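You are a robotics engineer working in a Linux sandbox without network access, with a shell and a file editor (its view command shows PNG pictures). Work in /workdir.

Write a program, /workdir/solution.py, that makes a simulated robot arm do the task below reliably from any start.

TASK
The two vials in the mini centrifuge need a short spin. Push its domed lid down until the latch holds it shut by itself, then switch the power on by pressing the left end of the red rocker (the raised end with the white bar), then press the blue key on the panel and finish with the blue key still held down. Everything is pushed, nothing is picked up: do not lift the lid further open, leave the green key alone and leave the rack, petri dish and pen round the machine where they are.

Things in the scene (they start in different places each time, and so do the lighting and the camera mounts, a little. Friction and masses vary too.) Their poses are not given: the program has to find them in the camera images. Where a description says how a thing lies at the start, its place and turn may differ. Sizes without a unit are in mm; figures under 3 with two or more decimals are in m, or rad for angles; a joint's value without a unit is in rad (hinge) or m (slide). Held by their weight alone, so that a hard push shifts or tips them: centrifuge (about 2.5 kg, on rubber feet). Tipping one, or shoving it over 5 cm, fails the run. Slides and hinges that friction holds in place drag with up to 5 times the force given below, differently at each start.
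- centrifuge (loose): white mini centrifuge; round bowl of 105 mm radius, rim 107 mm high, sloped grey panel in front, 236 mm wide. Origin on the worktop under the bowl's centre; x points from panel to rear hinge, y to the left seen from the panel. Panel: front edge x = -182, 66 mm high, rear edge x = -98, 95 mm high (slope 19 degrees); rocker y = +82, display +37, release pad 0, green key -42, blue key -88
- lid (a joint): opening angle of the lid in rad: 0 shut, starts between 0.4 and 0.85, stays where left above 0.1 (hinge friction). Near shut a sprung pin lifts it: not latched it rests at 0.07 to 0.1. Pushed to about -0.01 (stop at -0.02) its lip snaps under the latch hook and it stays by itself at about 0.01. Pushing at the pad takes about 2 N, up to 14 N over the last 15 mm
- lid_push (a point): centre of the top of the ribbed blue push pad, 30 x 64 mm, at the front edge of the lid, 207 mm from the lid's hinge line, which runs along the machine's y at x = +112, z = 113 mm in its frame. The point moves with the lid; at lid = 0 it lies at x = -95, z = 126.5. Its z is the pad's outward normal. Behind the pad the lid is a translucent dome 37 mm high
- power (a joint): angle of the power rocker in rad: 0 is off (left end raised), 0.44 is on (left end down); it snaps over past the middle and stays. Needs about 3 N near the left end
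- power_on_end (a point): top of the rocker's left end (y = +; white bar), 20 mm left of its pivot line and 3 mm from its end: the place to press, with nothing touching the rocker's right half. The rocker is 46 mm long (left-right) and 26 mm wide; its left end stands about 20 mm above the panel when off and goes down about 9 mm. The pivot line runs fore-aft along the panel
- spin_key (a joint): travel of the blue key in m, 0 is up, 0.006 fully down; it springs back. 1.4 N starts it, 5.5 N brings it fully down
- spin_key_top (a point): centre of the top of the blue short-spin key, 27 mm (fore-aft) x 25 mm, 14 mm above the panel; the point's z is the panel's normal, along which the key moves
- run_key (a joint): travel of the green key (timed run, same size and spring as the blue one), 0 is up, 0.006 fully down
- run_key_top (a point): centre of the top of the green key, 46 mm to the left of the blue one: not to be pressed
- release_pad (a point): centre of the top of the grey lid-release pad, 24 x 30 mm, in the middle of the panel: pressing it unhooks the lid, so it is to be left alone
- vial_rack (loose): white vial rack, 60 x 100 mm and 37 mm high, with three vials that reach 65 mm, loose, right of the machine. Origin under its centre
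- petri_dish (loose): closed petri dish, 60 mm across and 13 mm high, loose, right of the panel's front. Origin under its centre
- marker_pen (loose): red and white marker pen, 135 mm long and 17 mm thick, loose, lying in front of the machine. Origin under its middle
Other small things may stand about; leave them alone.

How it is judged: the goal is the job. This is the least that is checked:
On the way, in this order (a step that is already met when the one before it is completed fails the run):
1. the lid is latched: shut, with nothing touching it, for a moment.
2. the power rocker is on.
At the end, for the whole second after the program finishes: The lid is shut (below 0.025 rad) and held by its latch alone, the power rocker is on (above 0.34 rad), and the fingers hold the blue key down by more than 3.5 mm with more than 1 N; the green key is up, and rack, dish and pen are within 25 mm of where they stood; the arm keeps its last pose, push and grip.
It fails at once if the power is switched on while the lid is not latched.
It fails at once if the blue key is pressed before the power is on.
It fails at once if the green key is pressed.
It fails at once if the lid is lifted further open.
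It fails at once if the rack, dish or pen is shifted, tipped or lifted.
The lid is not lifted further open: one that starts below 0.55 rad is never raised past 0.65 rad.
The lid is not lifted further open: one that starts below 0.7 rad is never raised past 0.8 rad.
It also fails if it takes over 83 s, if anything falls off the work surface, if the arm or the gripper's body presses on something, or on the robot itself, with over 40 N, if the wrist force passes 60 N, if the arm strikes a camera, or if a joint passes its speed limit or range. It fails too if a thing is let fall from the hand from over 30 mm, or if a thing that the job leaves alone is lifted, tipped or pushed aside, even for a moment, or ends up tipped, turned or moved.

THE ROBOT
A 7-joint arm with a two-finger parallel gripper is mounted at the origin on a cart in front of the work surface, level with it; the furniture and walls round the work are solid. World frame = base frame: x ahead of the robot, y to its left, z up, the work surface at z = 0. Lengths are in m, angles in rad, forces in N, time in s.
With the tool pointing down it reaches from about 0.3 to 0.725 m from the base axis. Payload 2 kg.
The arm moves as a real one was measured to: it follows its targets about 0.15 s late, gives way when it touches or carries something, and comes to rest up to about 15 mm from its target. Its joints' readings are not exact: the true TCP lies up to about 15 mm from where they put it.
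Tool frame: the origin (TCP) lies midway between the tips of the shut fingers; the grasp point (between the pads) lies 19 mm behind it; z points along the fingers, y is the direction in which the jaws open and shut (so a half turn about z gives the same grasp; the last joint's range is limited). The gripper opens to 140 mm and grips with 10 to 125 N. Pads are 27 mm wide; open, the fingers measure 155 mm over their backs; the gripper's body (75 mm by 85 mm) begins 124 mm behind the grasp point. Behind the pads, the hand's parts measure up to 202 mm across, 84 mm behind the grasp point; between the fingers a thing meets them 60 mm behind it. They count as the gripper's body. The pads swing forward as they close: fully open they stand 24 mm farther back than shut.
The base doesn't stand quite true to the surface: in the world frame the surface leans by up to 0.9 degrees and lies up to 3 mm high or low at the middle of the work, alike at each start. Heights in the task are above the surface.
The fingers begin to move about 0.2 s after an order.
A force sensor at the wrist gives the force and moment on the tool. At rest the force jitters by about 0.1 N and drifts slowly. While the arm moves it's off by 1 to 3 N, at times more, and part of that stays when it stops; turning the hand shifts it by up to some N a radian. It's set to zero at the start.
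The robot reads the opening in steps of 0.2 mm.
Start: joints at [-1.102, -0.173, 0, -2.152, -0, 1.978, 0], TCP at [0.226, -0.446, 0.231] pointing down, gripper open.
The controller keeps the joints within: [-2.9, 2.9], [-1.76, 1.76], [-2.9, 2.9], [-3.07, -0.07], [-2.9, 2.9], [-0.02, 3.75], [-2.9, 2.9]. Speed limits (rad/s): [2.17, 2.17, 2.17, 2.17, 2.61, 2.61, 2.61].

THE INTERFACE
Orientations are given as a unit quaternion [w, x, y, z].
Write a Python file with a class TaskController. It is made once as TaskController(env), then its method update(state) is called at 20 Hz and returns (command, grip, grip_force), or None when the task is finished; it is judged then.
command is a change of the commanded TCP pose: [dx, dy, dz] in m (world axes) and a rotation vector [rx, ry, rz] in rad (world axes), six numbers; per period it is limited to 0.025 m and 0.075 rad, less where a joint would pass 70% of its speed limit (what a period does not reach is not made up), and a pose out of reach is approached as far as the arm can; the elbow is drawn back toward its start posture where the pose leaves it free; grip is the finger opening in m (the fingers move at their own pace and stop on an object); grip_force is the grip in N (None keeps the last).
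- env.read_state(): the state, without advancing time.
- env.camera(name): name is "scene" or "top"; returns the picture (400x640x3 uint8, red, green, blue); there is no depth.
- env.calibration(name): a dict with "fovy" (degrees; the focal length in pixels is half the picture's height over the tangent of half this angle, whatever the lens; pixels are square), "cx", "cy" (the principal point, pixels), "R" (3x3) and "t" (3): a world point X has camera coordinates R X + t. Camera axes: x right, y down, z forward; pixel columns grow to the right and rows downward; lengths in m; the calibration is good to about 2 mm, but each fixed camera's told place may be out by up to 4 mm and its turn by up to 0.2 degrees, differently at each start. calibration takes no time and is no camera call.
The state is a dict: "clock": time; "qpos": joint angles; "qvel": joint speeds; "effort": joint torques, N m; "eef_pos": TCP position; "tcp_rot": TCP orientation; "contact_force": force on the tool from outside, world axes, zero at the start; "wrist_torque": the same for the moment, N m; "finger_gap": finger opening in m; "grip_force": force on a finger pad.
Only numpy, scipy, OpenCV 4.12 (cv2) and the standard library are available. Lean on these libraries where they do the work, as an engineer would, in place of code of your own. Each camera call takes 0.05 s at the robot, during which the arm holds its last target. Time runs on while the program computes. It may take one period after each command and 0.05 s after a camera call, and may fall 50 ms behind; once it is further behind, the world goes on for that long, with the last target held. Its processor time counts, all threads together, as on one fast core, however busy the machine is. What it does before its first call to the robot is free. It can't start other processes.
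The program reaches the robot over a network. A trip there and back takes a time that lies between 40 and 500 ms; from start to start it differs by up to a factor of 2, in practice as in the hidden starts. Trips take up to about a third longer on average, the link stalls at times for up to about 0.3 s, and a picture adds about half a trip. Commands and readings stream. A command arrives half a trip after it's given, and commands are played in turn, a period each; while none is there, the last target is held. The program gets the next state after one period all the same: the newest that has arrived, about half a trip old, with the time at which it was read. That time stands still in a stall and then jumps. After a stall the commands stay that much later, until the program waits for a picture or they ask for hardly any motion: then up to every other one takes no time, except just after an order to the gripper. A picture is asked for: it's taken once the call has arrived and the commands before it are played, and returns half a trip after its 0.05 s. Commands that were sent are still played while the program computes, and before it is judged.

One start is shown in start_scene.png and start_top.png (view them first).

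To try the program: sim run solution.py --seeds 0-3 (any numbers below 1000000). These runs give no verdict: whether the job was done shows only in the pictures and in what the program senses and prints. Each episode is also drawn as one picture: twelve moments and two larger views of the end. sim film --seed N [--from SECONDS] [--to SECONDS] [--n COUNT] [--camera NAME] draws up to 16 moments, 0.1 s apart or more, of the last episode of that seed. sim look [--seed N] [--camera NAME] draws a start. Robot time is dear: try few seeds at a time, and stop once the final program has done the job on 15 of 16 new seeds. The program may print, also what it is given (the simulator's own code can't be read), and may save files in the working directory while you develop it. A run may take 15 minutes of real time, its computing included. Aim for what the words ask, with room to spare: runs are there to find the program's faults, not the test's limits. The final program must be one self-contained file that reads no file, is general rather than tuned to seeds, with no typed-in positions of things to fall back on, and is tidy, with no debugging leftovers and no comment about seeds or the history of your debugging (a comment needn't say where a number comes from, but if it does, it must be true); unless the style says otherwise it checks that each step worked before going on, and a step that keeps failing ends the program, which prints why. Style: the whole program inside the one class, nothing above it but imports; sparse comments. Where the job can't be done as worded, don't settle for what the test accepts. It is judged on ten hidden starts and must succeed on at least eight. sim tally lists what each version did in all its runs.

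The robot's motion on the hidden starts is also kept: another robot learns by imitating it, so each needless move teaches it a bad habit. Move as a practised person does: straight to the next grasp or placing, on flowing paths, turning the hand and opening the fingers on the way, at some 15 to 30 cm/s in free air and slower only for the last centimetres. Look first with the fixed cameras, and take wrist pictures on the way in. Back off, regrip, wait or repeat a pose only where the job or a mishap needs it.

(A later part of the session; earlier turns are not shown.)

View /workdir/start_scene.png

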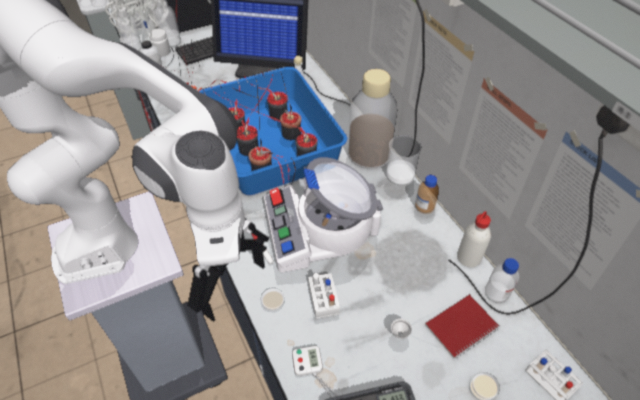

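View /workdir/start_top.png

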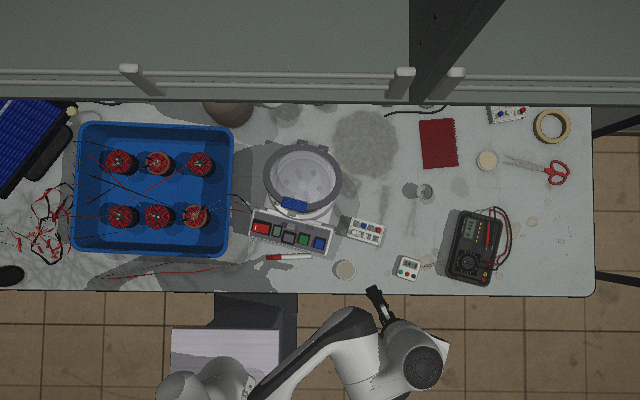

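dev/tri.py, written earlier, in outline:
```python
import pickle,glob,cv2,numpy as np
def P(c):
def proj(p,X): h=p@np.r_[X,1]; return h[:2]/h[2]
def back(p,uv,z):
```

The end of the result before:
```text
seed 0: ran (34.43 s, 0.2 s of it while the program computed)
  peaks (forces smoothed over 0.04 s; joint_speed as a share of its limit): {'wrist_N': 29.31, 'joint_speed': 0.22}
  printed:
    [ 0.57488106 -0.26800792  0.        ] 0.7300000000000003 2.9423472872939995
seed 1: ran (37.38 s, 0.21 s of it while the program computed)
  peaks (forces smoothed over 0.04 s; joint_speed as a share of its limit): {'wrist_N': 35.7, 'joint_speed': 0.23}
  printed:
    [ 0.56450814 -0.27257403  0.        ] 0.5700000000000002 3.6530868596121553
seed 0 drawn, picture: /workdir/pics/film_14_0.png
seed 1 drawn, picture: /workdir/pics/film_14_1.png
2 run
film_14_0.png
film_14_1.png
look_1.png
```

View /workdir/pics/film_14_0.png

```bash
cd /workdir/dev; cat > show.py <<'E'
from tri import *
import sys
for k,f in enumerate(sorted(glob.glob('ex_*.pkl'))):
    d=pickle.load(open(f,'rb')); rows=[]
    for n in('scene','top'):
        p=P(d['cal'][n]); T=[]
        for q in d['pics'][1:]:
            uv=proj(p,q['st']['eef_pos']); u,v=uv.astype(int)
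            t=cv2.resize(q[n][v-50:v+45,u-47:u+48,::-1],None,fx=5,fy=5,interpolation=cv2.INTER_CUBIC)
            cv2.circle(t,tuple(((uv-[u-47,v-50]+.5)*5).astype(int)),3,(0,255,255),-1); cv2.putText(t,q['tag'],(5,20),0,.7,(0,255,255),2); T.append(t)
        rows+=[np.hstack(T[:4]),np.hstack(T[4:8])]
    cv2.imwrite('s%d.png'%k,np.vstack(rows))
    M,o=d['M'],d['o']
    for i,(tag,st,p,q) in enumerate(d['log']):
        if i%3==0 and (k==0 or tag in('latch','up','rock','key')): print(tag,'%.2f'%st['clock'],M.T@(p-o)*1e3,M.T@(st['eef_pos']-o)*1e3,M.T@(st['eef_pos']-p)*1e3,M.T@st['contact_force'])
E
python3 show.py
```

View /workdir/dev/s0.png

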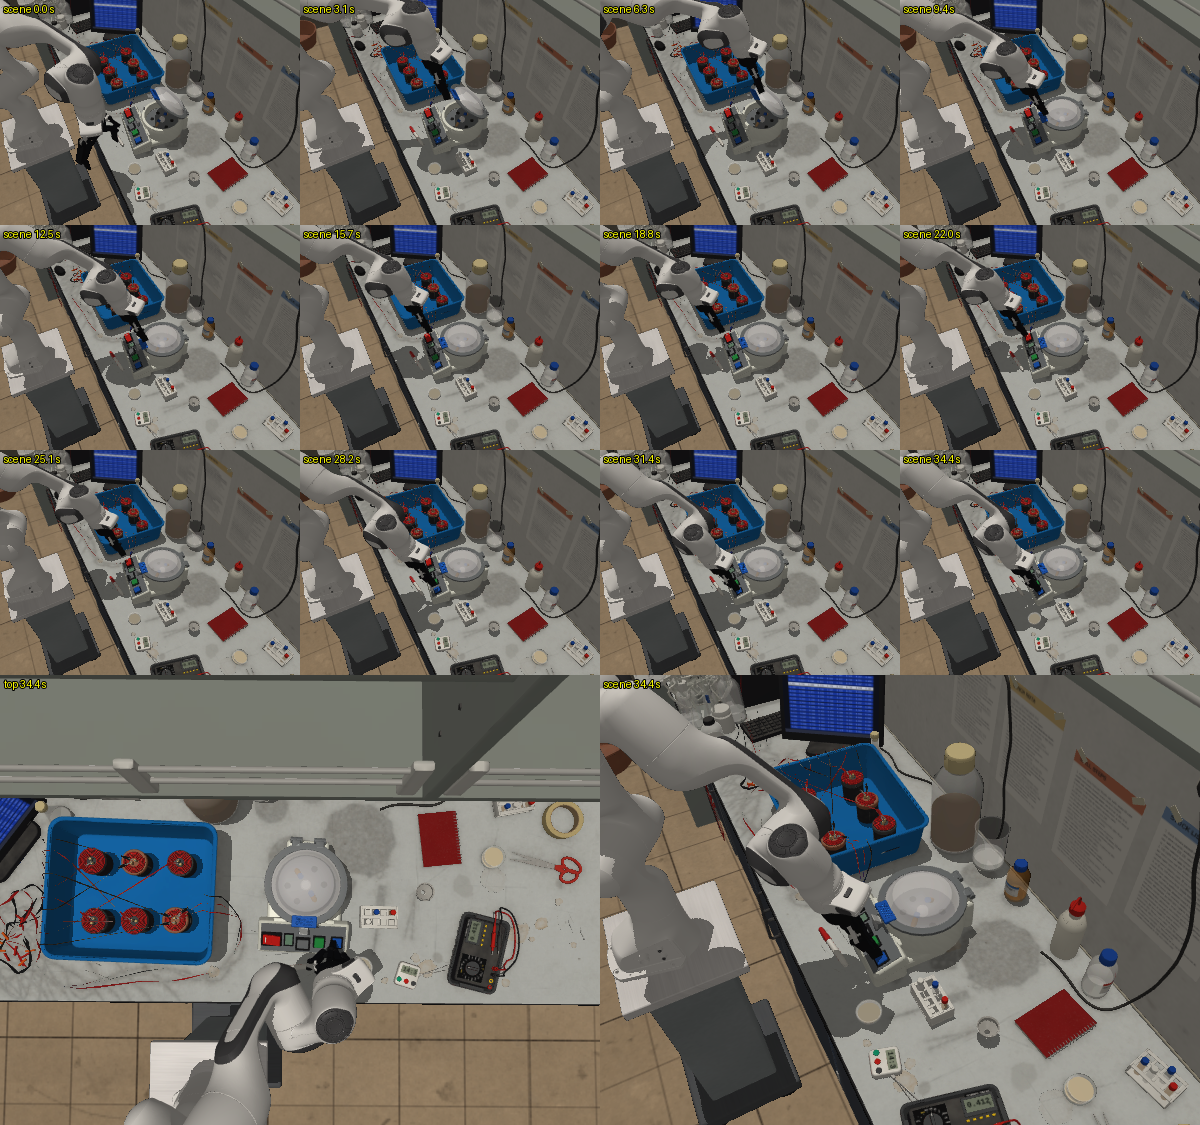

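```text
go 0.00 [-318.2 -227.7  230.5] [-318.6 -228.   230.3] [-0.4 -0.3 -0.2] [0. 0. 0.]
go 1.08 [-312.8 -224.   234. ] [-318.6 -228.   230.3] [-5.8 -4.  -3.7] [ 0.  -0.1 -0. ]
go 1.27 [-301.6 -216.4  241. ] [-318.6 -228.   230.3] [-17.  -11.6 -10.7] [ 0.1 -0.1  0. ]
go 1.43 [-285.4 -205.3  251. ] [-318.5 -227.9  230.3] [-33.1 -22.6 -20.7] [-0.2 -0.1 -0.2]
go 1.54 [-265.  -191.5  263.2] [-316.7 -226.7  230.4] [-51.7 -35.2 -32.8] [-0.8 -0.2 -0.6]
go 1.72 [-241.2 -175.2  276.3] [-304.8 -221.   234.8] [-63.6 -45.8 -41.5] [-0.2  0.4 -0.8]
go 1.88 [-214.7 -157.2  289. ] [-285.6 -211.1  246.5] [-70.9 -54.  -42.5] [ 0.1 -0.4 -0.5]
go 1.99 [-186.3 -137.8  299.8] [-270.5 -201.9  255.9] [-84.3 -64.1 -43.9] [-0.2  0.1  0. ]
go 2.17 [-156.5 -117.6  307.2] [-242.9 -183.6  271.7] [-86.4 -66.  -35.5] [-0.9 -0.2 -0.5]
go 2.33 [-126.4  -97.   310.2] [-219.3 -166.3  283.9] [-92.9 -69.3 -26.3] [-0.4  1.   0.1]
go 2.44 [-96.6 -76.7 309.2] [-204.9 -155.5  289.9] [-108.3  -78.8  -19.3] [-1.2 -0.1 -1.1]
go 2.62 [-68.4 -57.5 305.5] [-172.3 -127.   301.9] [-104.   -69.5   -3.7] [ 0.1 -0.5  0.1]
go 2.77 [-42.6 -40.  300.5] [-146.1 -102.8  308.7] [-103.4  -62.8    8.2] [ 0.2  0.8 -0.8]
go 2.88 [-20.4 -24.8 295.3] [-126.5  -87.7  310. ] [-106.1  -62.9   14.7] [-0.5 -0.7  0.6]
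go 3.04 [ -2.7 -12.7 290.7] [-96.6 -67.5 306.5] [-93.9 -54.8  15.8] [-0.8 -0.2  0.9]
go 3.22 [  9.6  -4.3 287.5] [-64.8 -46.7 299.9] [-74.4 -42.4  12.5] [-0.6 -1.   0.3]
go 3.35 [ 15.6  -0.3 285.9] [-43.4 -32.7 295. ] [-59.  -32.4   9.1] [-0.6 -1.1 -0.1]
go 3.52 [ 16.   -0.  285.8] [-20.3 -17.6 289.2] [-36.3 -17.6   3.4] [ 0.1 -0.  -0.9]
go 3.67 [ 16.   -0.  285.8] [ -6.2  -8.8 285.4] [-22.2  -8.8  -0.4] [-0.7 -0.3 -0.6]
go 3.77 [ 16.   -0.  285.8] [  0.9  -4.5 283.6] [-15.2  -4.5  -2.2] [-0.3 -0.3 -0.2]
go 3.98 [ 16.   -0.  285.8] [  6.9  -1.4 282.5] [-9.1 -1.4 -3.2] [-0.8 -0.2 -0.2]
go 4.12 [ 16.   -0.  285.8] [  7.1  -2.3 283.3] [-8.9 -2.3 -2.5] [-0.8 -0.5 -0.2]
go 4.25 [ 16.   -0.  285.8] [  7.1  -2.4 283.4] [-8.9 -2.4 -2.4] [-0.7 -0.3 -0.2]
go 4.42 [ 16.   -0.  285.8] [  7.3  -2.  283.4] [-8.7 -2.  -2.3] [-0.9 -0.1 -0.3]
arc 5.51 [ 13.8  -0.  284.3] [  7.4  -1.7 283.6] [-6.4 -1.7 -0.6] [-0.8 -0.3 -0.3]
arc 5.66 [  7.7  -0.  280. ] [  7.4  -1.7 283.6] [-0.3 -1.7  3.7] [-0.7 -0.3 -0.4]
arc 5.79 [ -1.4  -0.  273.2] [  7.4  -1.7 283.6] [ 8.7 -1.7 10.5] [-0.7 -0.5 -0.2]
arc 5.96 [-12.3  -0.  263.7] [  7.3  -1.9 283.6] [19.6 -1.9 19.9] [-0.8 -0.2 -0.4]
arc 6.10 [-24.   -0.  251.8] [  5.5  -2.8 281.3] [29.4 -2.8 29.5] [-0.4  0.1  0.5]
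arc 6.27 [-35.5   0.  237.8] [  0.1  -3.9 271.5] [35.6 -3.9 33.7] [-0.9 -0.8 -0. ]
arc 6.41 [-46.   -0.  222.4] [ -6.9  -4.7 262.1] [39.1 -4.7 39.7] [0.3 0.1 2.3]
arc 6.52 [-54.9  -0.  206.3] [-11.9  -4.5 258.6] [43.  -4.5 52.3] [ 0.7 -0.8  2.6]
arc 6.72 [-61.9   0.  190.5] [-28.   -4.3 242.9] [33.9 -4.3 52.4] [ 1.1 -0.5  3.1]
arc 6.85 [-66.9  -0.  176.1] [-38.5  -4.2 228.4] [28.4 -4.2 52.3] [ 1.3 -0.2  3. ]
arc 6.99 [-70.1  -0.  164. ] [-48.4  -4.2 212.9] [21.7 -4.2 48.9] [ 0.3 -0.2  2.8]
arc 7.12 [-72.   -0.  155.4] [-55.7  -3.9 199.5] [16.2 -3.9 44.1] [0.1 0.1 2.7]
arc 7.32 [-72.8  -0.  151.1] [-64.6  -3.5 179.5] [ 8.2 -3.5 28.4] [ 0.6 -0.1  2.2]
arc 7.46 [-72.9  -0.  150.8] [-69.5  -3.1 168.6] [ 3.4 -3.1 17.8] [0.2 0.  2.2]
arc 7.60 [-72.9  -0.  150.8] [-73.   -2.7 160.8] [-0.1 -2.7 10. ] [ 0.3 -0.5  1.9]
arc 7.76 [-72.9  -0.  150.8] [-75.3  -2.3 155.7] [-2.4 -2.3  4.9] [ 0.1 -0.4  2.2]
latch 7.91 [-72.9  -0.  149.8] [-75.5  -2.3 154.6] [-2.6 -2.3  4.8] [ 0.  -0.5  2.5]
latch 8.05 [-72.9  -0.  146.8] [-75.4  -2.3 154.6] [-2.6 -2.3  7.8] [ 0.1 -0.4  2.1]
latch 8.21 [-72.9  -0.  143.8] [-75.4  -2.3 154.6] [-2.5 -2.3 10.8] [ 0.1 -0.6  2.3]
latch 8.35 [-72.9  -0.  140.8] [-75.5  -2.2 154.5] [-2.6 -2.2 13.8] [ 0.1 -0.8  2.8]
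latch 8.47 [-72.9  -0.  137.8] [-75.5  -2.3 154. ] [-2.6 -2.3 16.2] [-0.5 -0.5  4.5]
latch 8.64 [-72.9  -0.  134.8] [-75.4  -2.2 153.3] [-2.6 -2.2 18.5] [-1.4 -0.6  6. ]
latch 8.81 [-72.9  -0.  131.8] [-75.7  -2.2 151.4] [-2.8 -2.2 19.6] [-2.5  0.1  8.4]
latch 8.96 [-72.9  -0.  128.8] [-75.6  -2.1 151. ] [-2.7 -2.1 22.2] [-3.8  0.1 10.7]
latch 9.12 [-72.9  -0.  125.8] [-75.8  -2.1 149.9] [-2.9 -2.1 24.1] [-4.1 -0.1 11.5]
latch 9.25 [-72.9  -0.  122.8] [-76.   -2.1 148.6] [-3.1 -2.1 25.8] [-4.8  0.3 13.1]
latch 9.40 [-72.9  -0.  119.8] [-76.2  -2.  147.3] [-3.3 -2.  27.5] [-6.1  0.5 15.2]
latch 9.56 [-72.9  -0.  116.8] [-76.3  -2.  146.2] [-3.4 -2.  29.4] [-6.6  0.7 16.6]
latch 9.71 [-72.9  -0.  113.8] [-76.3  -2.  145.8] [-3.4 -2.  32. ] [-9.3  1.1 20.7]
latch 9.85 [-72.9  -0.  110.8] [-77.5  -1.7 137.5] [-4.6 -1.7 26.7] [-3.6 -0.7  9. ]
latch 10.01 [-72.9  -0.  110.8] [-77.4  -1.8 136.7] [-4.5 -1.8 25.9] [-9.5  1.1 19.4]
latch 10.13 [-72.9  -0.  110.8] [-77.4  -1.8 136.6] [-4.6 -1.8 25.8] [-9.6  0.9 20.1]
latch 10.26 [-72.9  -0.  110.8] [-77.4  -1.8 136.4] [-4.5 -1.8 25.6] [-12.    1.4  23.8]
latch 10.44 [-72.9  -0.  110.8] [-77.4  -1.8 136.3] [-4.5 -1.8 25.6] [-12.9   1.7  25.4]
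up 10.60 [-72.9  -0.  111. ] [-77.4  -1.8 136.3] [-4.5 -1.8 25.4] [-12.7   1.6  25.4]
up 11.65 [-72.9  -0.  113.7] [-77.4  -1.8 136.3] [-4.5 -1.8 22.6] [-12.8   1.6  25.3]
up 11.75 [-72.9  -0.  119.1] [-77.4  -1.8 136.3] [-4.5 -1.8 17.3] [-12.8   1.4  25.3]
up 11.94 [-72.9  -0.  126.3] [-77.4  -1.8 136.3] [-4.5 -1.8 10. ] [-12.9   1.7  25.2]
up 12.07 [-72.9  -0.  134.8] [-77.4  -1.8 136.4] [-4.5 -1.8  1.5] [-12.7   1.6  25. ]
up 12.24 [-72.9  -0.  143.8] [-77.3  -1.8 136.7] [-4.4 -1.8 -7.1] [-11.1   1.2  19.7]
up 12.39 [-72.9  -0.  152.5] [-77.1  -1.9 137.1] [ -4.2  -1.9 -15.4] [-9.8  0.9 14.2]
up 12.55 [-72.9  -0.  160.3] [-76.9  -2.  137.7] [ -4.   -2.  -22.6] [-8.7  0.4  7.7]
up 12.70 [-72.9  -0.  166.3] [-76.   -2.  139.2] [ -3.1  -2.  -27.2] [-4.5 -0.6  0.8]
up 12.81 [-72.9  -0.  170. ] [-72.8  -2.2 143.4] [  0.1  -2.2 -26.6] [-2.9  0.   0.2]
up 12.98 [-72.9  -0.  170.8] [-66.6  -2.7 154.1] [  6.3  -2.7 -16.7] [-0.4 -0.7  0.1]
up 13.12 [-72.9  -0.  170.8] [-65.7  -2.  160.9] [ 7.2 -2.  -9.9] [-0.7 -0.4  0.1]
up 13.29 [-72.9  -0.  170.8] [-66.2  -1.4 166.2] [ 6.6 -1.4 -4.6] [-0.7 -0.4 -0.4]
up 13.45 [-72.9  -0.  170.8] [-66.9  -1.4 167.8] [ 6.  -1.4 -3. ] [-1.  -0.2 -0. ]
torock 13.57 [-73.3   0.5 170.6] [-67.2  -1.4 167.6] [ 6.1 -2.  -3. ] [-0.8 -0.3 -0.5]
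torock 14.63 [-79.4   7.6 168.2] [-67.4  -1.8 167.6] [12.  -9.3 -0.6] [-0.8 -0.4 -0.3]
torock 14.78 [-91.   21.  163.6] [-67.4  -1.8 167.6] [ 23.6 -22.7   4. ] [-0.7 -0.3 -0.4]
torock 14.90 [-106.    38.4  157.6] [-67.5  -1.7 167.5] [ 38.5 -40.1   9.9] [-0.9 -0.5 -0.3]
torock 15.09 [-122.5   57.4  151.1] [-70.1   3.  164.9] [ 52.4 -54.3  13.8] [-0.8 -0.4  0. ]
torock 15.21 [-138.2   75.6  144.9] [-76.   10.4 161.2] [ 62.1 -65.1  16.3] [-0.3 -1.1 -0. ]
torock 15.38 [-151.1   90.6  139.7] [-91.6  28.  154.1] [ 59.6 -62.6  14.4] [ 0.3 -1.4  0.1]
torock 15.54 [-159.3  100.   136.5] [-112.7   52.1  146.3] [ 46.6 -47.9   9.8] [-0.8 -0.8 -0.2]
torock 15.66 [-161.   102.   135.8] [-126.9   67.7  141.5] [ 34.1 -34.3   5.7] [ 0.4 -0.7 -0.6]
torock 15.82 [-161.   102.   135.8] [-145.    86.3  135.2] [ 16.1 -15.7  -0.7] [-0.7  0.2 -0.2]
torock 15.96 [-161.   102.   135.8] [-155.8   97.1  131.7] [ 5.2 -4.9 -4.1] [-0.9  0.4 -0.7]
torock 16.13 [-161.   102.   135.8] [-162.9  103.1  130.9] [-1.9  1.1 -5. ] [-1.1 -0.  -0.5]
torock 16.28 [-161.   102.   135.8] [-163.3  103.   131.9] [-2.2  1.  -3.9] [-0.7 -0.3 -0.1]
torock 16.40 [-161.   102.   135.8] [-163.1  102.8  132. ] [-2.   0.8 -3.8] [-0.9 -0.4 -0.2]
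torock 16.58 [-161.   102.   135.8] [-163.1  102.5  132.1] [-2.1  0.5 -3.8] [-0.7 -0.3 -0.2]
rock 17.68 [-160.4  102.   133.9] [-163.1  102.3  132.1] [-2.7  0.3 -1.9] [-0.8 -0.3 -0.3]
rock 17.83 [-159.4  102.   131.1] [-163.1  102.3  132.1] [-3.7  0.3  1. ] [-0.8 -0.3 -0.4]
rock 17.98 [-158.4  102.   128.3] [-163.1  102.3  132.1] [-4.7  0.3  3.8] [-0.7 -0.3 -0.4]
rock 18.14 [-157.4  102.   125.4] [-163.1  102.3  131.8] [-5.7  0.3  6.4] [-0.8 -0.5 -0.1]
rock 18.28 [-156.5  102.   122.6] [-163.5  102.5  130.5] [-7.1  0.5  8. ] [-0.4 -0.4 -0.3]
rock 18.38 [-155.5  102.   119.7] [-163.8  102.6  129.7] [-8.3  0.6 10. ] [-0.7 -0.2  0. ]
rock 18.54 [-154.5  102.   116.9] [-163.7  102.8  128. ] [-9.2  0.8 11.1] [-0.9 -0.3  0.2]
rock 18.74 [-153.5  102.   114.1] [-162.7  102.8  124.5] [-9.1  0.8 10.4] [-0.8 -0.4  0.2]
rock 18.88 [-152.6  102.   111.2] [-161.7  102.8  121.8] [-9.1  0.8 10.5] [-0.5 -0.1 -0. ]
rock 19.01 [-151.6  102.   108.4] [-160.9  102.8  119.4] [-9.3  0.8 11. ] [-0.8 -0.6 -0.4]
rock 19.18 [-150.6  102.   105.6] [-159.7  102.8  116.1] [-9.1  0.8 10.5] [-1.1 -0.4  0.2]
rock 19.32 [-149.6  102.   102.7] [-158.8  102.8  113.4] [-9.2  0.8 10.7] [-0.8 -0.4 -0.3]
rock 19.48 [-148.7  102.    99.9] [-157.9  102.8  110.6] [-9.2  0.8 10.7] [-0.9 -0.4 -0.3]
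rock 19.61 [-147.7  102.    97.1] [-157.1  102.8  108.1] [-9.4  0.8 11. ] [-0.6  0.  -0.4]
rock 19.77 [-146.7  102.    94.2] [-156.1  102.8  104.9] [-9.4  0.8 10.7] [-0.8 -0.3 -0.1]
rock 19.92 [-145.7  102.    91.4] [-155.3  102.7  102.2] [-9.5  0.7 10.8] [-0.7 -0.5 -0. ]
rock 20.09 [-144.7  102.    88.5] [-154.4  103.3  100. ] [-9.7  1.3 11.4] [-1.2  0.2  1. ]
rock 20.23 [-143.8  102.    85.7] [-153.7  103.7   97.9] [-9.9  1.7 12.2] [-1.5  0.5  1. ]
rock 20.39 [-142.8  102.    82.9] [-152.5  103.4   94.1] [-9.7  1.4 11.3] [-0.6 -0.   0.4]
rock 20.52 [-142.5  102.    81.9] [-152.4  103.5   91.8] [-9.9  1.5  9.9] [-5.8  0.9  6.1]
rock 20.65 [-142.5  102.    81.9] [-152.1  103.5   91.9] [-9.7  1.5 10. ] [-5.8  0.9  7.1]
rock 20.79 [-142.5  102.    81.9] [-152.1  103.8   91.4] [-9.6  1.8  9.5] [-6.6  1.3  8.8]
rock 20.98 [-142.5  102.    81.9] [-149.8  105.7   90.6] [-7.3  3.7  8.7] [-5.5  2.4  9.4]
rock 21.13 [-142.5  102.    81.9] [-148.7  106.6   90.4] [-6.2  4.6  8.4] [-5.4  3.   9.4]
up2 22.15 [-144.2  102.    86.9] [-148.5  106.6   90.5] [-4.3  4.6  3.6] [-5.8  2.9  9.7]
up2 22.35 [-148.3  102.    99. ] [-148.5  106.6   90.5] [-0.2  4.6 -8.5] [-5.7  3.1  9.7]
up2 22.52 [-153.5  102.   113.9] [-148.5  106.6   90.5] [  5.    4.6 -23.4] [-5.7  2.9  9.7]
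up2 22.68 [-158.1  102.   127.4] [-148.5  106.6   90.5] [  9.7   4.6 -36.9] [-5.7  2.9  9.6]
up2 22.82 [-160.8  102.   135.2] [-147.3  106.3   92.1] [ 13.6   4.3 -43.1] [-3.6  2.8  4.4]
up2 22.99 [-161.   102.   135.8] [-144.6  103.9   99.6] [ 16.4   1.9 -36.2] [-1.3 -0.2 -1.3]
up2 23.16 [-161.   102.   135.8] [-146.1  103.4  115. ] [ 14.9   1.4 -20.8] [-1.1  0.  -0.2]
up2 23.28 [-161.   102.   135.8] [-149.4  103.8  127.6] [11.6  1.8 -8.3] [-1.1 -0.7  0.2]
up2 23.41 [-161.   102.   135.8] [-152.1  104.2  135.2] [ 8.9  2.2 -0.7] [-0.8 -0.3  0.7]
tokey 24.57 [-161.    98.3  135.7] [-155.2  104.3  134.3] [ 5.8  6.  -1.5] [-0.6 -0.4 -0.3]
tokey 24.78 [-160.8   80.7  135.3] [-155.2  104.3  134.3] [ 5.6 23.6 -1. ] [-0.7 -0.4 -0.3]
tokey 24.91 [-160.5   52.7  134.5] [-155.2  104.3  134.3] [ 5.3 51.6 -0.3] [-0.7 -0.4 -0.2]
tokey 25.07 [-160.1   18.8  133.6] [-155.6  101.9  134.3] [ 4.6 83.1  0.6] [-0.2  0.5 -0.3]
tokey 25.23 [-159.8  -16.5  132.7] [-158.    87.9  134.4] [  1.8 104.5   1.7] [ 0.3  0.1 -0.3]
tokey 25.39 [-159.4  -48.9  131.8] [-160.2   56.8  137.3] [ -0.8 105.7   5.4] [-1.4  0.2 -0.2]
tokey 25.54 [-159.2  -73.9  131.2] [-160.8   21.5  138.5] [-1.6 95.4  7.3] [-0.2 -1.5 -0.5]
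tokey 25.68 [-159.   -87.   130.8] [-161.1  -10.5  137.2] [-2.  76.6  6.3] [-2.  -0.2 -0.1]
tokey 25.78 [-159.   -88.   130.8] [-161.6  -33.6  136.1] [-2.5 54.4  5.2] [-0.8  0.3 -0.4]
tokey 25.98 [-159.   -88.   130.8] [-162.   -72.8  134.1] [-3.  15.2  3.3] [-1.3 -0.9  0. ]
tokey 26.13 [-159.   -88.   130.8] [-160.8  -87.6  132.1] [-1.8  0.4  1.3] [-0.6 -1.8 -0.5]
tokey 26.26 [-159.   -88.   130.8] [-159.7  -89.1  130.6] [-0.7 -1.1 -0.3] [-0.5 -0.1 -0.4]
tokey 26.43 [-159.   -88.   130.8] [-158.9  -89.7  130.9] [ 0.1 -1.7  0.1] [-0.6 -0.4 -0.2]
tokey 26.57 [-159.   -88.   130.8] [-159.3  -90.1  131.1] [-0.3 -2.1  0.2] [-0.8 -0.5 -0.2]
tokey 26.71 [-159.   -88.   130.8] [-159.3  -89.9  131.2] [-0.3 -1.9  0.4] [-0.8 -0.3 -0.4]
key 27.93 [-158.  -88.  128.] [-159.7  -89.8  131.4] [-1.6 -1.8  3.4] [-0.8 -0.3 -0.2]
key 28.09 [-157.1  -88.   125.1] [-159.7  -89.8  131.4] [-2.6 -1.8  6.3] [-0.7 -0.2 -0.4]
key 28.20 [-156.1  -88.   122.3] [-159.7  -89.8  131.4] [-3.6 -1.8  9.1] [-0.7 -0.3 -0.4]
key 28.33 [-155.1  -88.   119.5] [-159.6  -89.3  130.6] [-4.5 -1.3 11.2] [-0.7 -0.1  0.1]
key 28.42 [-154.1  -88.   116.6] [-159.8  -88.5  129.1] [-5.6 -0.5 12.5] [-1.2 -0.4  0.3]
key 28.66 [-153.2  -88.   113.8] [-159.9  -86.5  123.8] [-6.7  1.5 10. ] [-0.5 -0.4  0.1]
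key 28.82 [-152.2  -88.   111. ] [-159.6  -86.1  121.3] [-7.4  1.9 10.4] [-0.7 -0.5 -0.5]
key 28.92 [-151.2  -88.   108.1] [-159.3  -86.3  121.1] [-8.1  1.7 12.9] [-0.8 -0.5 -0.1]
key 29.13 [-150.2  -88.   105.3] [-159.3  -84.9  118.7] [-9.1  3.1 13.4] [-0.5 -0.3  0.1]
key 29.27 [-149.3  -88.   102.5] [-159.4  -83.7  115.8] [-10.1   4.3  13.4] [-0.7 -0.4 -0. ]
key 29.39 [-148.3  -88.    99.6] [-159.1  -82.9  113.2] [-10.9   5.1  13.6] [-1.  -0.2 -0.3]
key 29.57 [-147.3  -88.    96.8] [-158.3  -82.5  110. ] [-11.    5.5  13.2] [-0.9 -0.4 -0.1]
key 29.74 [-146.3  -88.    93.9] [-157.2  -82.4  106.7] [-10.9   5.6  12.7] [-0.5  0.  -0.2]
key 29.88 [-145.3  -88.    91.1] [-156.3  -82.3  104. ] [-11.    5.7  12.9] [-0.7 -0.3 -0.2]
key 30.04 [-144.4  -88.    88.3] [-155.3  -82.3  101.1] [-10.9   5.7  12.8] [-0.7 -0.5 -0.1]
key 30.15 [-143.4  -88.    85.4] [-154.6  -82.3   99.1] [-11.2   5.7  13.6] [-1.  -0.4  0.1]
key 30.33 [-142.4  -88.    82.6] [-153.4  -82.3   95.6] [-11.    5.7  13. ] [-0.8 -0.4  0. ]
key 30.48 [-141.4  -88.    79.8] [-152.6  -82.3   93.4] [-11.1   5.7  13.6] [-2.   0.   1.8]
key 30.63 [-140.5  -88.    76.9] [-152.1  -82.3   91.9] [-11.6   5.7  15. ] [-2.9 -0.3  2.5]
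key 30.79 [-139.5  -88.    74.1] [-151.4  -82.3   90. ] [-11.9   5.7  15.9] [-3.4  0.3  3.9]
key 30.93 [-138.8  -88.    72.2] [-151.1  -82.6   88.4] [-12.3   5.4  16.2] [-6.4  0.5  7.1]
key 31.09 [-138.8  -88.    72.2] [-150.8  -83.    88.1] [-12.    5.   15.9] [-6.7 -0.   8.5]
key 31.24 [-138.8  -88.    72.2] [-149.7  -84.2   87.6] [-10.9   3.8  15.4] [-6.4 -0.2  9.3]
key 31.39 [-138.8  -88.    72.2] [-146.9  -86.4   87.1] [-8.   1.6 14.9] [-6.5 -1.4 10.8]
key 31.51 [-138.8  -88.    72.2] [-144.8  -88.3   86.5] [-5.9 -0.3 14.3] [-5.6 -1.8 11.1]
key 31.68 [-138.8  -88.    72.2] [-142.1  -90.6   85.8] [-3.2 -2.6 13.6] [-4.1 -2.2 10.2]
key 31.80 [-138.8  -88.    72.2] [-141.3  -91.1   85.8] [-2.5 -3.1 13.6] [-4.  -2.5 10.3]
latch 8.22 [-72.9   0.  149.8] [-76.9  -0.8 153.4] [-4.  -0.8  3.6] [1.  0.6 0.9]
latch 8.40 [-72.9   0.  146.8] [-76.9  -0.8 152.9] [-4.  -0.8  6.1] [1.  0.3 1.3]
latch 8.55 [-72.9   0.  143.8] [-76.9  -0.8 152.9] [-4.  -0.8  9.1] [0.9 0.4 1.3]
latch 8.69 [-72.9   0.  140.8] [-76.9  -0.8 152.9] [-4.  -0.8 12.1] [0.9 0.2 1.2]
latch 8.86 [-72.9   0.  137.8] [-77.   -0.8 152.4] [-4.1 -0.8 14.6] [1.  0.1 1.7]
latch 8.99 [-72.9   0.  134.8] [-77.2  -0.7 150.2] [-4.3 -0.7 15.4] [0.3 0.5 3. ]
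latch 9.16 [-72.9   0.  131.8] [-77.2  -0.7 149.2] [-4.3 -0.7 17.4] [-0.2  0.6  4.7]
latch 9.31 [-72.9   0.  128.8] [-77.4  -0.7 147.3] [-4.5 -0.7 18.6] [-1.   1.   6.2]
latch 9.46 [-72.9   0.  125.8] [-77.4  -0.7 146.7] [-4.5 -0.7 20.9] [-1.9  1.1  8.1]
latch 9.59 [-72.9   0.  122.8] [-77.5  -0.6 145.6] [-4.6 -0.6 22.8] [-2.2  1.1  9.3]
latch 9.73 [-72.9   0.  119.8] [-77.6  -0.6 143.8] [-4.7 -0.6 24. ] [-2.8  1.2 10.5]
latch 9.87 [-72.9   0.  116.8] [-77.7  -0.5 142.4] [-4.8 -0.5 25.6] [-3.6  1.1 12. ]
latch 10.07 [-72.9   0.  113.8] [-78.   -0.3 140.3] [-5.1 -0.3 26.6] [-1.   0.2  7.6]
latch 10.22 [-72.9   0.  110.8] [-78.1  -0.3 131.7] [-5.3 -0.3 20.9] [-1.1  0.1  6.5]
latch 10.28 [-72.9   0.  107.8] [-77.7  -0.6 130.6] [-4.8 -0.6 22.8] [-10.3   3.8  19.6]
latch 10.48 [-72.9   0.  104.8] [-77.9  -0.5 130.7] [-5.  -0.5 25.9] [-7.8  2.8 17.4]
latch 10.67 [-72.9   0.  101.8] [-78.   -0.4 130.5] [-5.1 -0.4 28.7] [-7.9  2.4 19.2]
latch 10.79 [-72.9   0.  100.8] [-78.   -0.4 130.3] [-5.1 -0.4 29.5] [-9.4  2.7 22.3]
latch 10.97 [-72.9   0.  100.8] [-78.1  -0.4 130.1] [-5.2 -0.4 29.3] [-11.4   3.2  26.4]
latch 11.07 [-72.9   0.  100.8] [-78.1  -0.4 129.9] [-5.2 -0.4 29.1] [-12.8   3.4  29. ]
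latch 11.26 [-72.9   0.  100.8] [-78.1  -0.3 129.7] [-5.2 -0.3 28.9] [-14.7   3.9  33. ]
latch 11.39 [-72.9   0.  100.8] [-78.1  -0.3 129.7] [-5.2 -0.3 28.9] [-14.5   3.8  32.5]
up 12.72 [-72.9   0.  102.5] [-78.1  -0.3 129.7] [-5.2 -0.3 27.2] [-14.6   3.8  32.6]
up 12.88 [-72.9   0.  107. ] [-78.1  -0.3 129.7] [-5.2 -0.3 22.6] [-14.6   3.9  32.6]
up 13.03 [-72.9   0.  113.8] [-78.1  -0.3 129.7] [-5.2 -0.3 15.9] [-14.7   3.8  32.7]
up 13.18 [-72.9   0.  121.9] [-78.1  -0.3 129.7] [-5.2 -0.3  7.8] [-14.2   3.6  31.5]
up 13.32 [-72.9   0.  130.8] [-78.   -0.4 129.9] [-5.2 -0.4 -0.9] [-13.3   3.5  28.8]
up 13.46 [-72.9   0.  139.7] [-78.   -0.4 130.1] [-5.1 -0.4 -9.5] [-12.5   3.2  25.5]
up 13.62 [-72.9   0.  147.8] [-77.8  -0.5 130.7] [ -4.9  -0.5 -17.2] [-10.9   2.8  18.6]
up 13.78 [-72.9   0.  154.6] [-77.6  -0.6 131.2] [ -4.7  -0.6 -23.3] [-9.4  2.4 11.6]
up 13.91 [-72.9   0.  159.1] [-77.4  -0.6 131.8] [ -4.5  -0.6 -27.3] [-5.4  1.6  4.1]
up 13.98 [-72.9   0.  160.8] [-76.9  -0.7 132.4] [ -4.1  -0.7 -28.4] [-5.7  1.7  2.5]
up 14.21 [-72.9   0.  160.8] [-73.7  -1.6 141.6] [ -0.9  -1.6 -19.2] [-0.4  0.5  0.6]
up 14.38 [-72.9   0.  160.8] [-67.2  -3.5 152.5] [ 5.7 -3.5 -8.3] [-0.   0.4  0.9]
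up 14.51 [-72.9   0.  160.8] [-66.8  -3.  156. ] [ 6.1 -3.  -4.8] [ 0.   0.9 -0. ]
up 14.67 [-72.9   0.  160.8] [-67.1  -2.5 157.4] [ 5.7 -2.5 -3.4] [0.1 0.7 0.3]
rock 18.07 [-160.7  102.   134.9] [-163.1  102.9  132.6] [-2.4  0.9 -2.3] [0.1 0.8 0.3]
rock 19.39 [-159.7  102.   132. ] [-163.   102.9  132.5] [-3.3  0.9  0.5] [0.2 0.6 0.1]
rock 19.52 [-158.7  102.   129.2] [-163.   102.9  132.5] [-4.3  0.9  3.3] [0.1 0.5 0.2]
rock 19.70 [-157.8  102.   126.4] [-163.   102.9  132.5] [-5.2  0.9  6.2] [0.2 0.5 0.2]
rock 19.85 [-156.8  102.   123.5] [-163.1  103.   131.9] [-6.3  1.   8.4] [0.1 0.5 0.2]
rock 19.96 [-155.8  102.   120.7] [-163.3  103.3  130.9] [-7.5  1.3 10.2] [0.  0.7 0.3]
rock 20.17 [-154.8  102.   117.9] [-163.4  103.7  128.8] [-8.6  1.7 11. ] [-0.   0.8  0.3]
rock 20.31 [-153.9  102.   115. ] [-162.9  103.7  126.7] [-9.   1.7 11.7] [0.  0.6 0.1]
rock 20.43 [-152.9  102.   112.2] [-162.1  103.7  124.2] [-9.3  1.7 12. ] [ 0.3  0.9 -0.1]
rock 20.62 [-151.9  102.   109.3] [-161.2  103.5  121.5] [-9.3  1.5 12.2] [-0.2  0.3  0.2]
rock 20.73 [-150.9  102.   106.5] [-160.5  103.4  119.7] [-9.6  1.4 13.2] [0.  0.5 0.5]
rock 20.91 [-150.   102.   103.7] [-159.5  103.3  116.4] [-9.5  1.3 12.7] [-0.2  0.3  0.1]
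rock 21.02 [-149.   102.   100.8] [-158.8  103.2  114.1] [-9.8  1.2 13.2] [0.2 0.7 0.3]
rock 21.20 [-148.  102.   98.] [-157.7  103.1  110.7] [-9.7  1.1 12.7] [0.  0.8 0. ]
rock 21.38 [-147.   102.    95.2] [-156.6  103.   107.4] [-9.6  1.  12.3] [-0.1  0.3  0.2]
rock 21.50 [-146.   102.    92.3] [-155.9  102.9  105.1] [-9.9  0.9 12.7] [-0.2  0.6  0.3]
rock 21.68 [-145.1  102.    89.5] [-154.9  102.7  101.7] [-9.9  0.7 12.2] [0.1 0.7 0.4]
rock 21.76 [-144.1  102.    86.7] [-154.5  102.7  100.1] [-10.4   0.7  13.5] [0.  0.7 0.5]
rock 21.98 [-143.1  102.    83.8] [-153.3  103.3   96.5] [-10.2   1.3  12.6] [-0.6  1.2  1.3]
rock 22.10 [-142.1  102.    81. ] [-152.6  103.8   94.6] [-10.5   1.8  13.6] [-0.5  2.1  2.2]
rock 22.24 [-141.2  102.    78.1] [-151.9  104.3   92.5] [-10.7   2.3  14.4] [-0.7  2.5  2.9]
rock 22.42 [-140.2  102.    75.3] [-150.8  104.5   89.6] [-10.6   2.5  14.3] [0.3 2.1 1.4]
rock 22.56 [-139.2  102.    72.5] [-149.6  104.1   86.4] [-10.4   2.1  13.9] [1.5 2.3 1.2]
rock 22.68 [-138.2  102.    69.6] [-148.6  104.1   83.7] [-10.4   2.1  14.1] [1.6 1.9 0.8]
rock 22.88 [-138.2  102.    69.6] [-148.6  104.3   80.8] [-10.3   2.3  11.2] [-4.   2.6  7. ]
rock 22.97 [-138.2  102.    69.6] [-148.6  104.3   80.8] [-10.3   2.3  11.2] [-4.7  2.8  8. ]
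rock 23.17 [-138.2  102.    69.6] [-147.6  105.4   79.9] [-9.4  3.4 10.3] [-4.6  3.2  9.3]
rock 23.32 [-138.2  102.    69.6] [-145.5  107.4   78.7] [-7.2  5.4  9.1] [-4.7  4.5 10.3]
key 29.48 [-158.7  -88.   129.9] [-159.7  -90.6  130.2] [-1.  -2.6  0.3] [-0.1  0.7  0.2]
key 30.78 [-157.7  -88.   127. ] [-160.1  -90.5  130.9] [-2.4 -2.5  3.8] [0.  0.8 0.3]
key 30.97 [-156.7  -88.   124.2] [-160.1  -90.5  130.9] [-3.3 -2.5  6.7] [0.1 0.7 0.2]
key 31.12 [-155.8  -88.   121.4] [-160.1  -90.5  130.9] [-4.3 -2.5  9.5] [-0.   0.6  0.2]
key 31.19 [-154.8  -88.   118.5] [-160.   -90.3  130.8] [-5.2 -2.3 12.3] [0.  0.7 0.3]
key 31.39 [-153.8  -88.   115.7] [-159.8  -88.6  127.9] [-6.  -0.6 12.2] [-0.1  0.8  0.7]
key 31.52 [-152.8  -88.   112.9] [-160.   -87.1  124.8] [-7.2  0.9 12. ] [0.  0.7 0.4]
key 31.62 [-151.9  -88.   110. ] [-159.9  -86.2  122.5] [-8.1  1.8 12.5] [0.1 0.5 0. ]
key 31.85 [-150.9  -88.   107.2] [-159.3  -84.7  118.5] [-8.5  3.3 11.3] [-0.1  0.6  0.6]
key 32.01 [-149.9  -88.   104.3] [-158.9  -83.5  115.5] [-9.   4.5 11.2] [-0.2  0.4  0.4]
key 32.15 [-148.9  -88.   101.5] [-158.5  -82.5  112.8] [-9.6  5.5 11.3] [0.  0.4 0.2]
key 32.29 [-148.   -88.    98.7] [-158.   -81.9  110.3] [-10.    6.1  11.7] [0.1 0.5 0.5]
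key 32.46 [-147.   -88.    95.8] [-157.   -81.8  107.5] [-10.    6.2  11.6] [-0.2  0.8  0.5]
key 32.58 [-146.  -88.   93.] [-156.2  -81.7  105.1] [-10.2   6.3  12.1] [-0.   0.6  0.3]
key 32.70 [-145.   -88.    90.2] [-155.5  -81.7  102.9] [-10.5   6.3  12.7] [-0.1  0.6  0.5]
key 32.92 [-144.   -88.    87.3] [-154.1  -81.7   98.8] [-10.    6.3  11.5] [0.2 0.6 0.7]
key 33.05 [-143.1  -88.    84.5] [-153.2  -81.7   96.4] [-10.2   6.3  11.9] [-0.   0.7  0.5]
key 33.19 [-142.1  -88.    81.7] [-152.4  -81.7   94.1] [-10.3   6.3  12.4] [0.1 0.6 0.4]
key 33.36 [-141.1  -88.    78.8] [-151.6  -81.8   92. ] [-10.5   6.2  13.1] [-1.4  0.9  2.4]
key 33.52 [-140.1  -88.    76. ] [-151.1  -81.8   90.3] [-10.9   6.2  14.4] [-2.   0.9  3.2]
key 33.60 [-139.2  -88.    73.1] [-150.7  -81.8   89.3] [-11.6   6.2  16.2] [-2.4  1.   3.7]
key 33.77 [-138.8  -88.    72.2] [-150.1  -82.    87.2] [-11.3   6.   15. ] [-5.6  1.6  7.8]
key 33.97 [-138.8  -88.    72.2] [-149.6  -82.9   86.7] [-10.7   5.1  14.5] [-5.1  0.8  8.6]
key 34.09 [-138.8  -88.    72.2] [-148.5  -84.2   86.1] [-9.6  3.8 14. ] [-5.1  0.3  9.4]
key 34.27 [-138.8  -88.    72.2] [-145.7  -86.9   85.2] [-6.8  1.1 13. ] [-4.6 -0.6 10.2]
key 34.39 [-138.8  -88.    72.2] [-143.7  -88.8   84.7] [-4.9 -0.8 12.5] [-3.4 -1.2  9.5]
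key 34.50 [-138.8  -88.    72.2] [-142.6  -89.7   84.6] [-3.7 -1.7 12.4] [-2.8 -1.   9.7]
key 34.70 [-138.8  -88.    72.2] [-142.3  -89.9   84.7] [-3.4 -1.9 12.5] [-3.3 -0.7  9.9]
```

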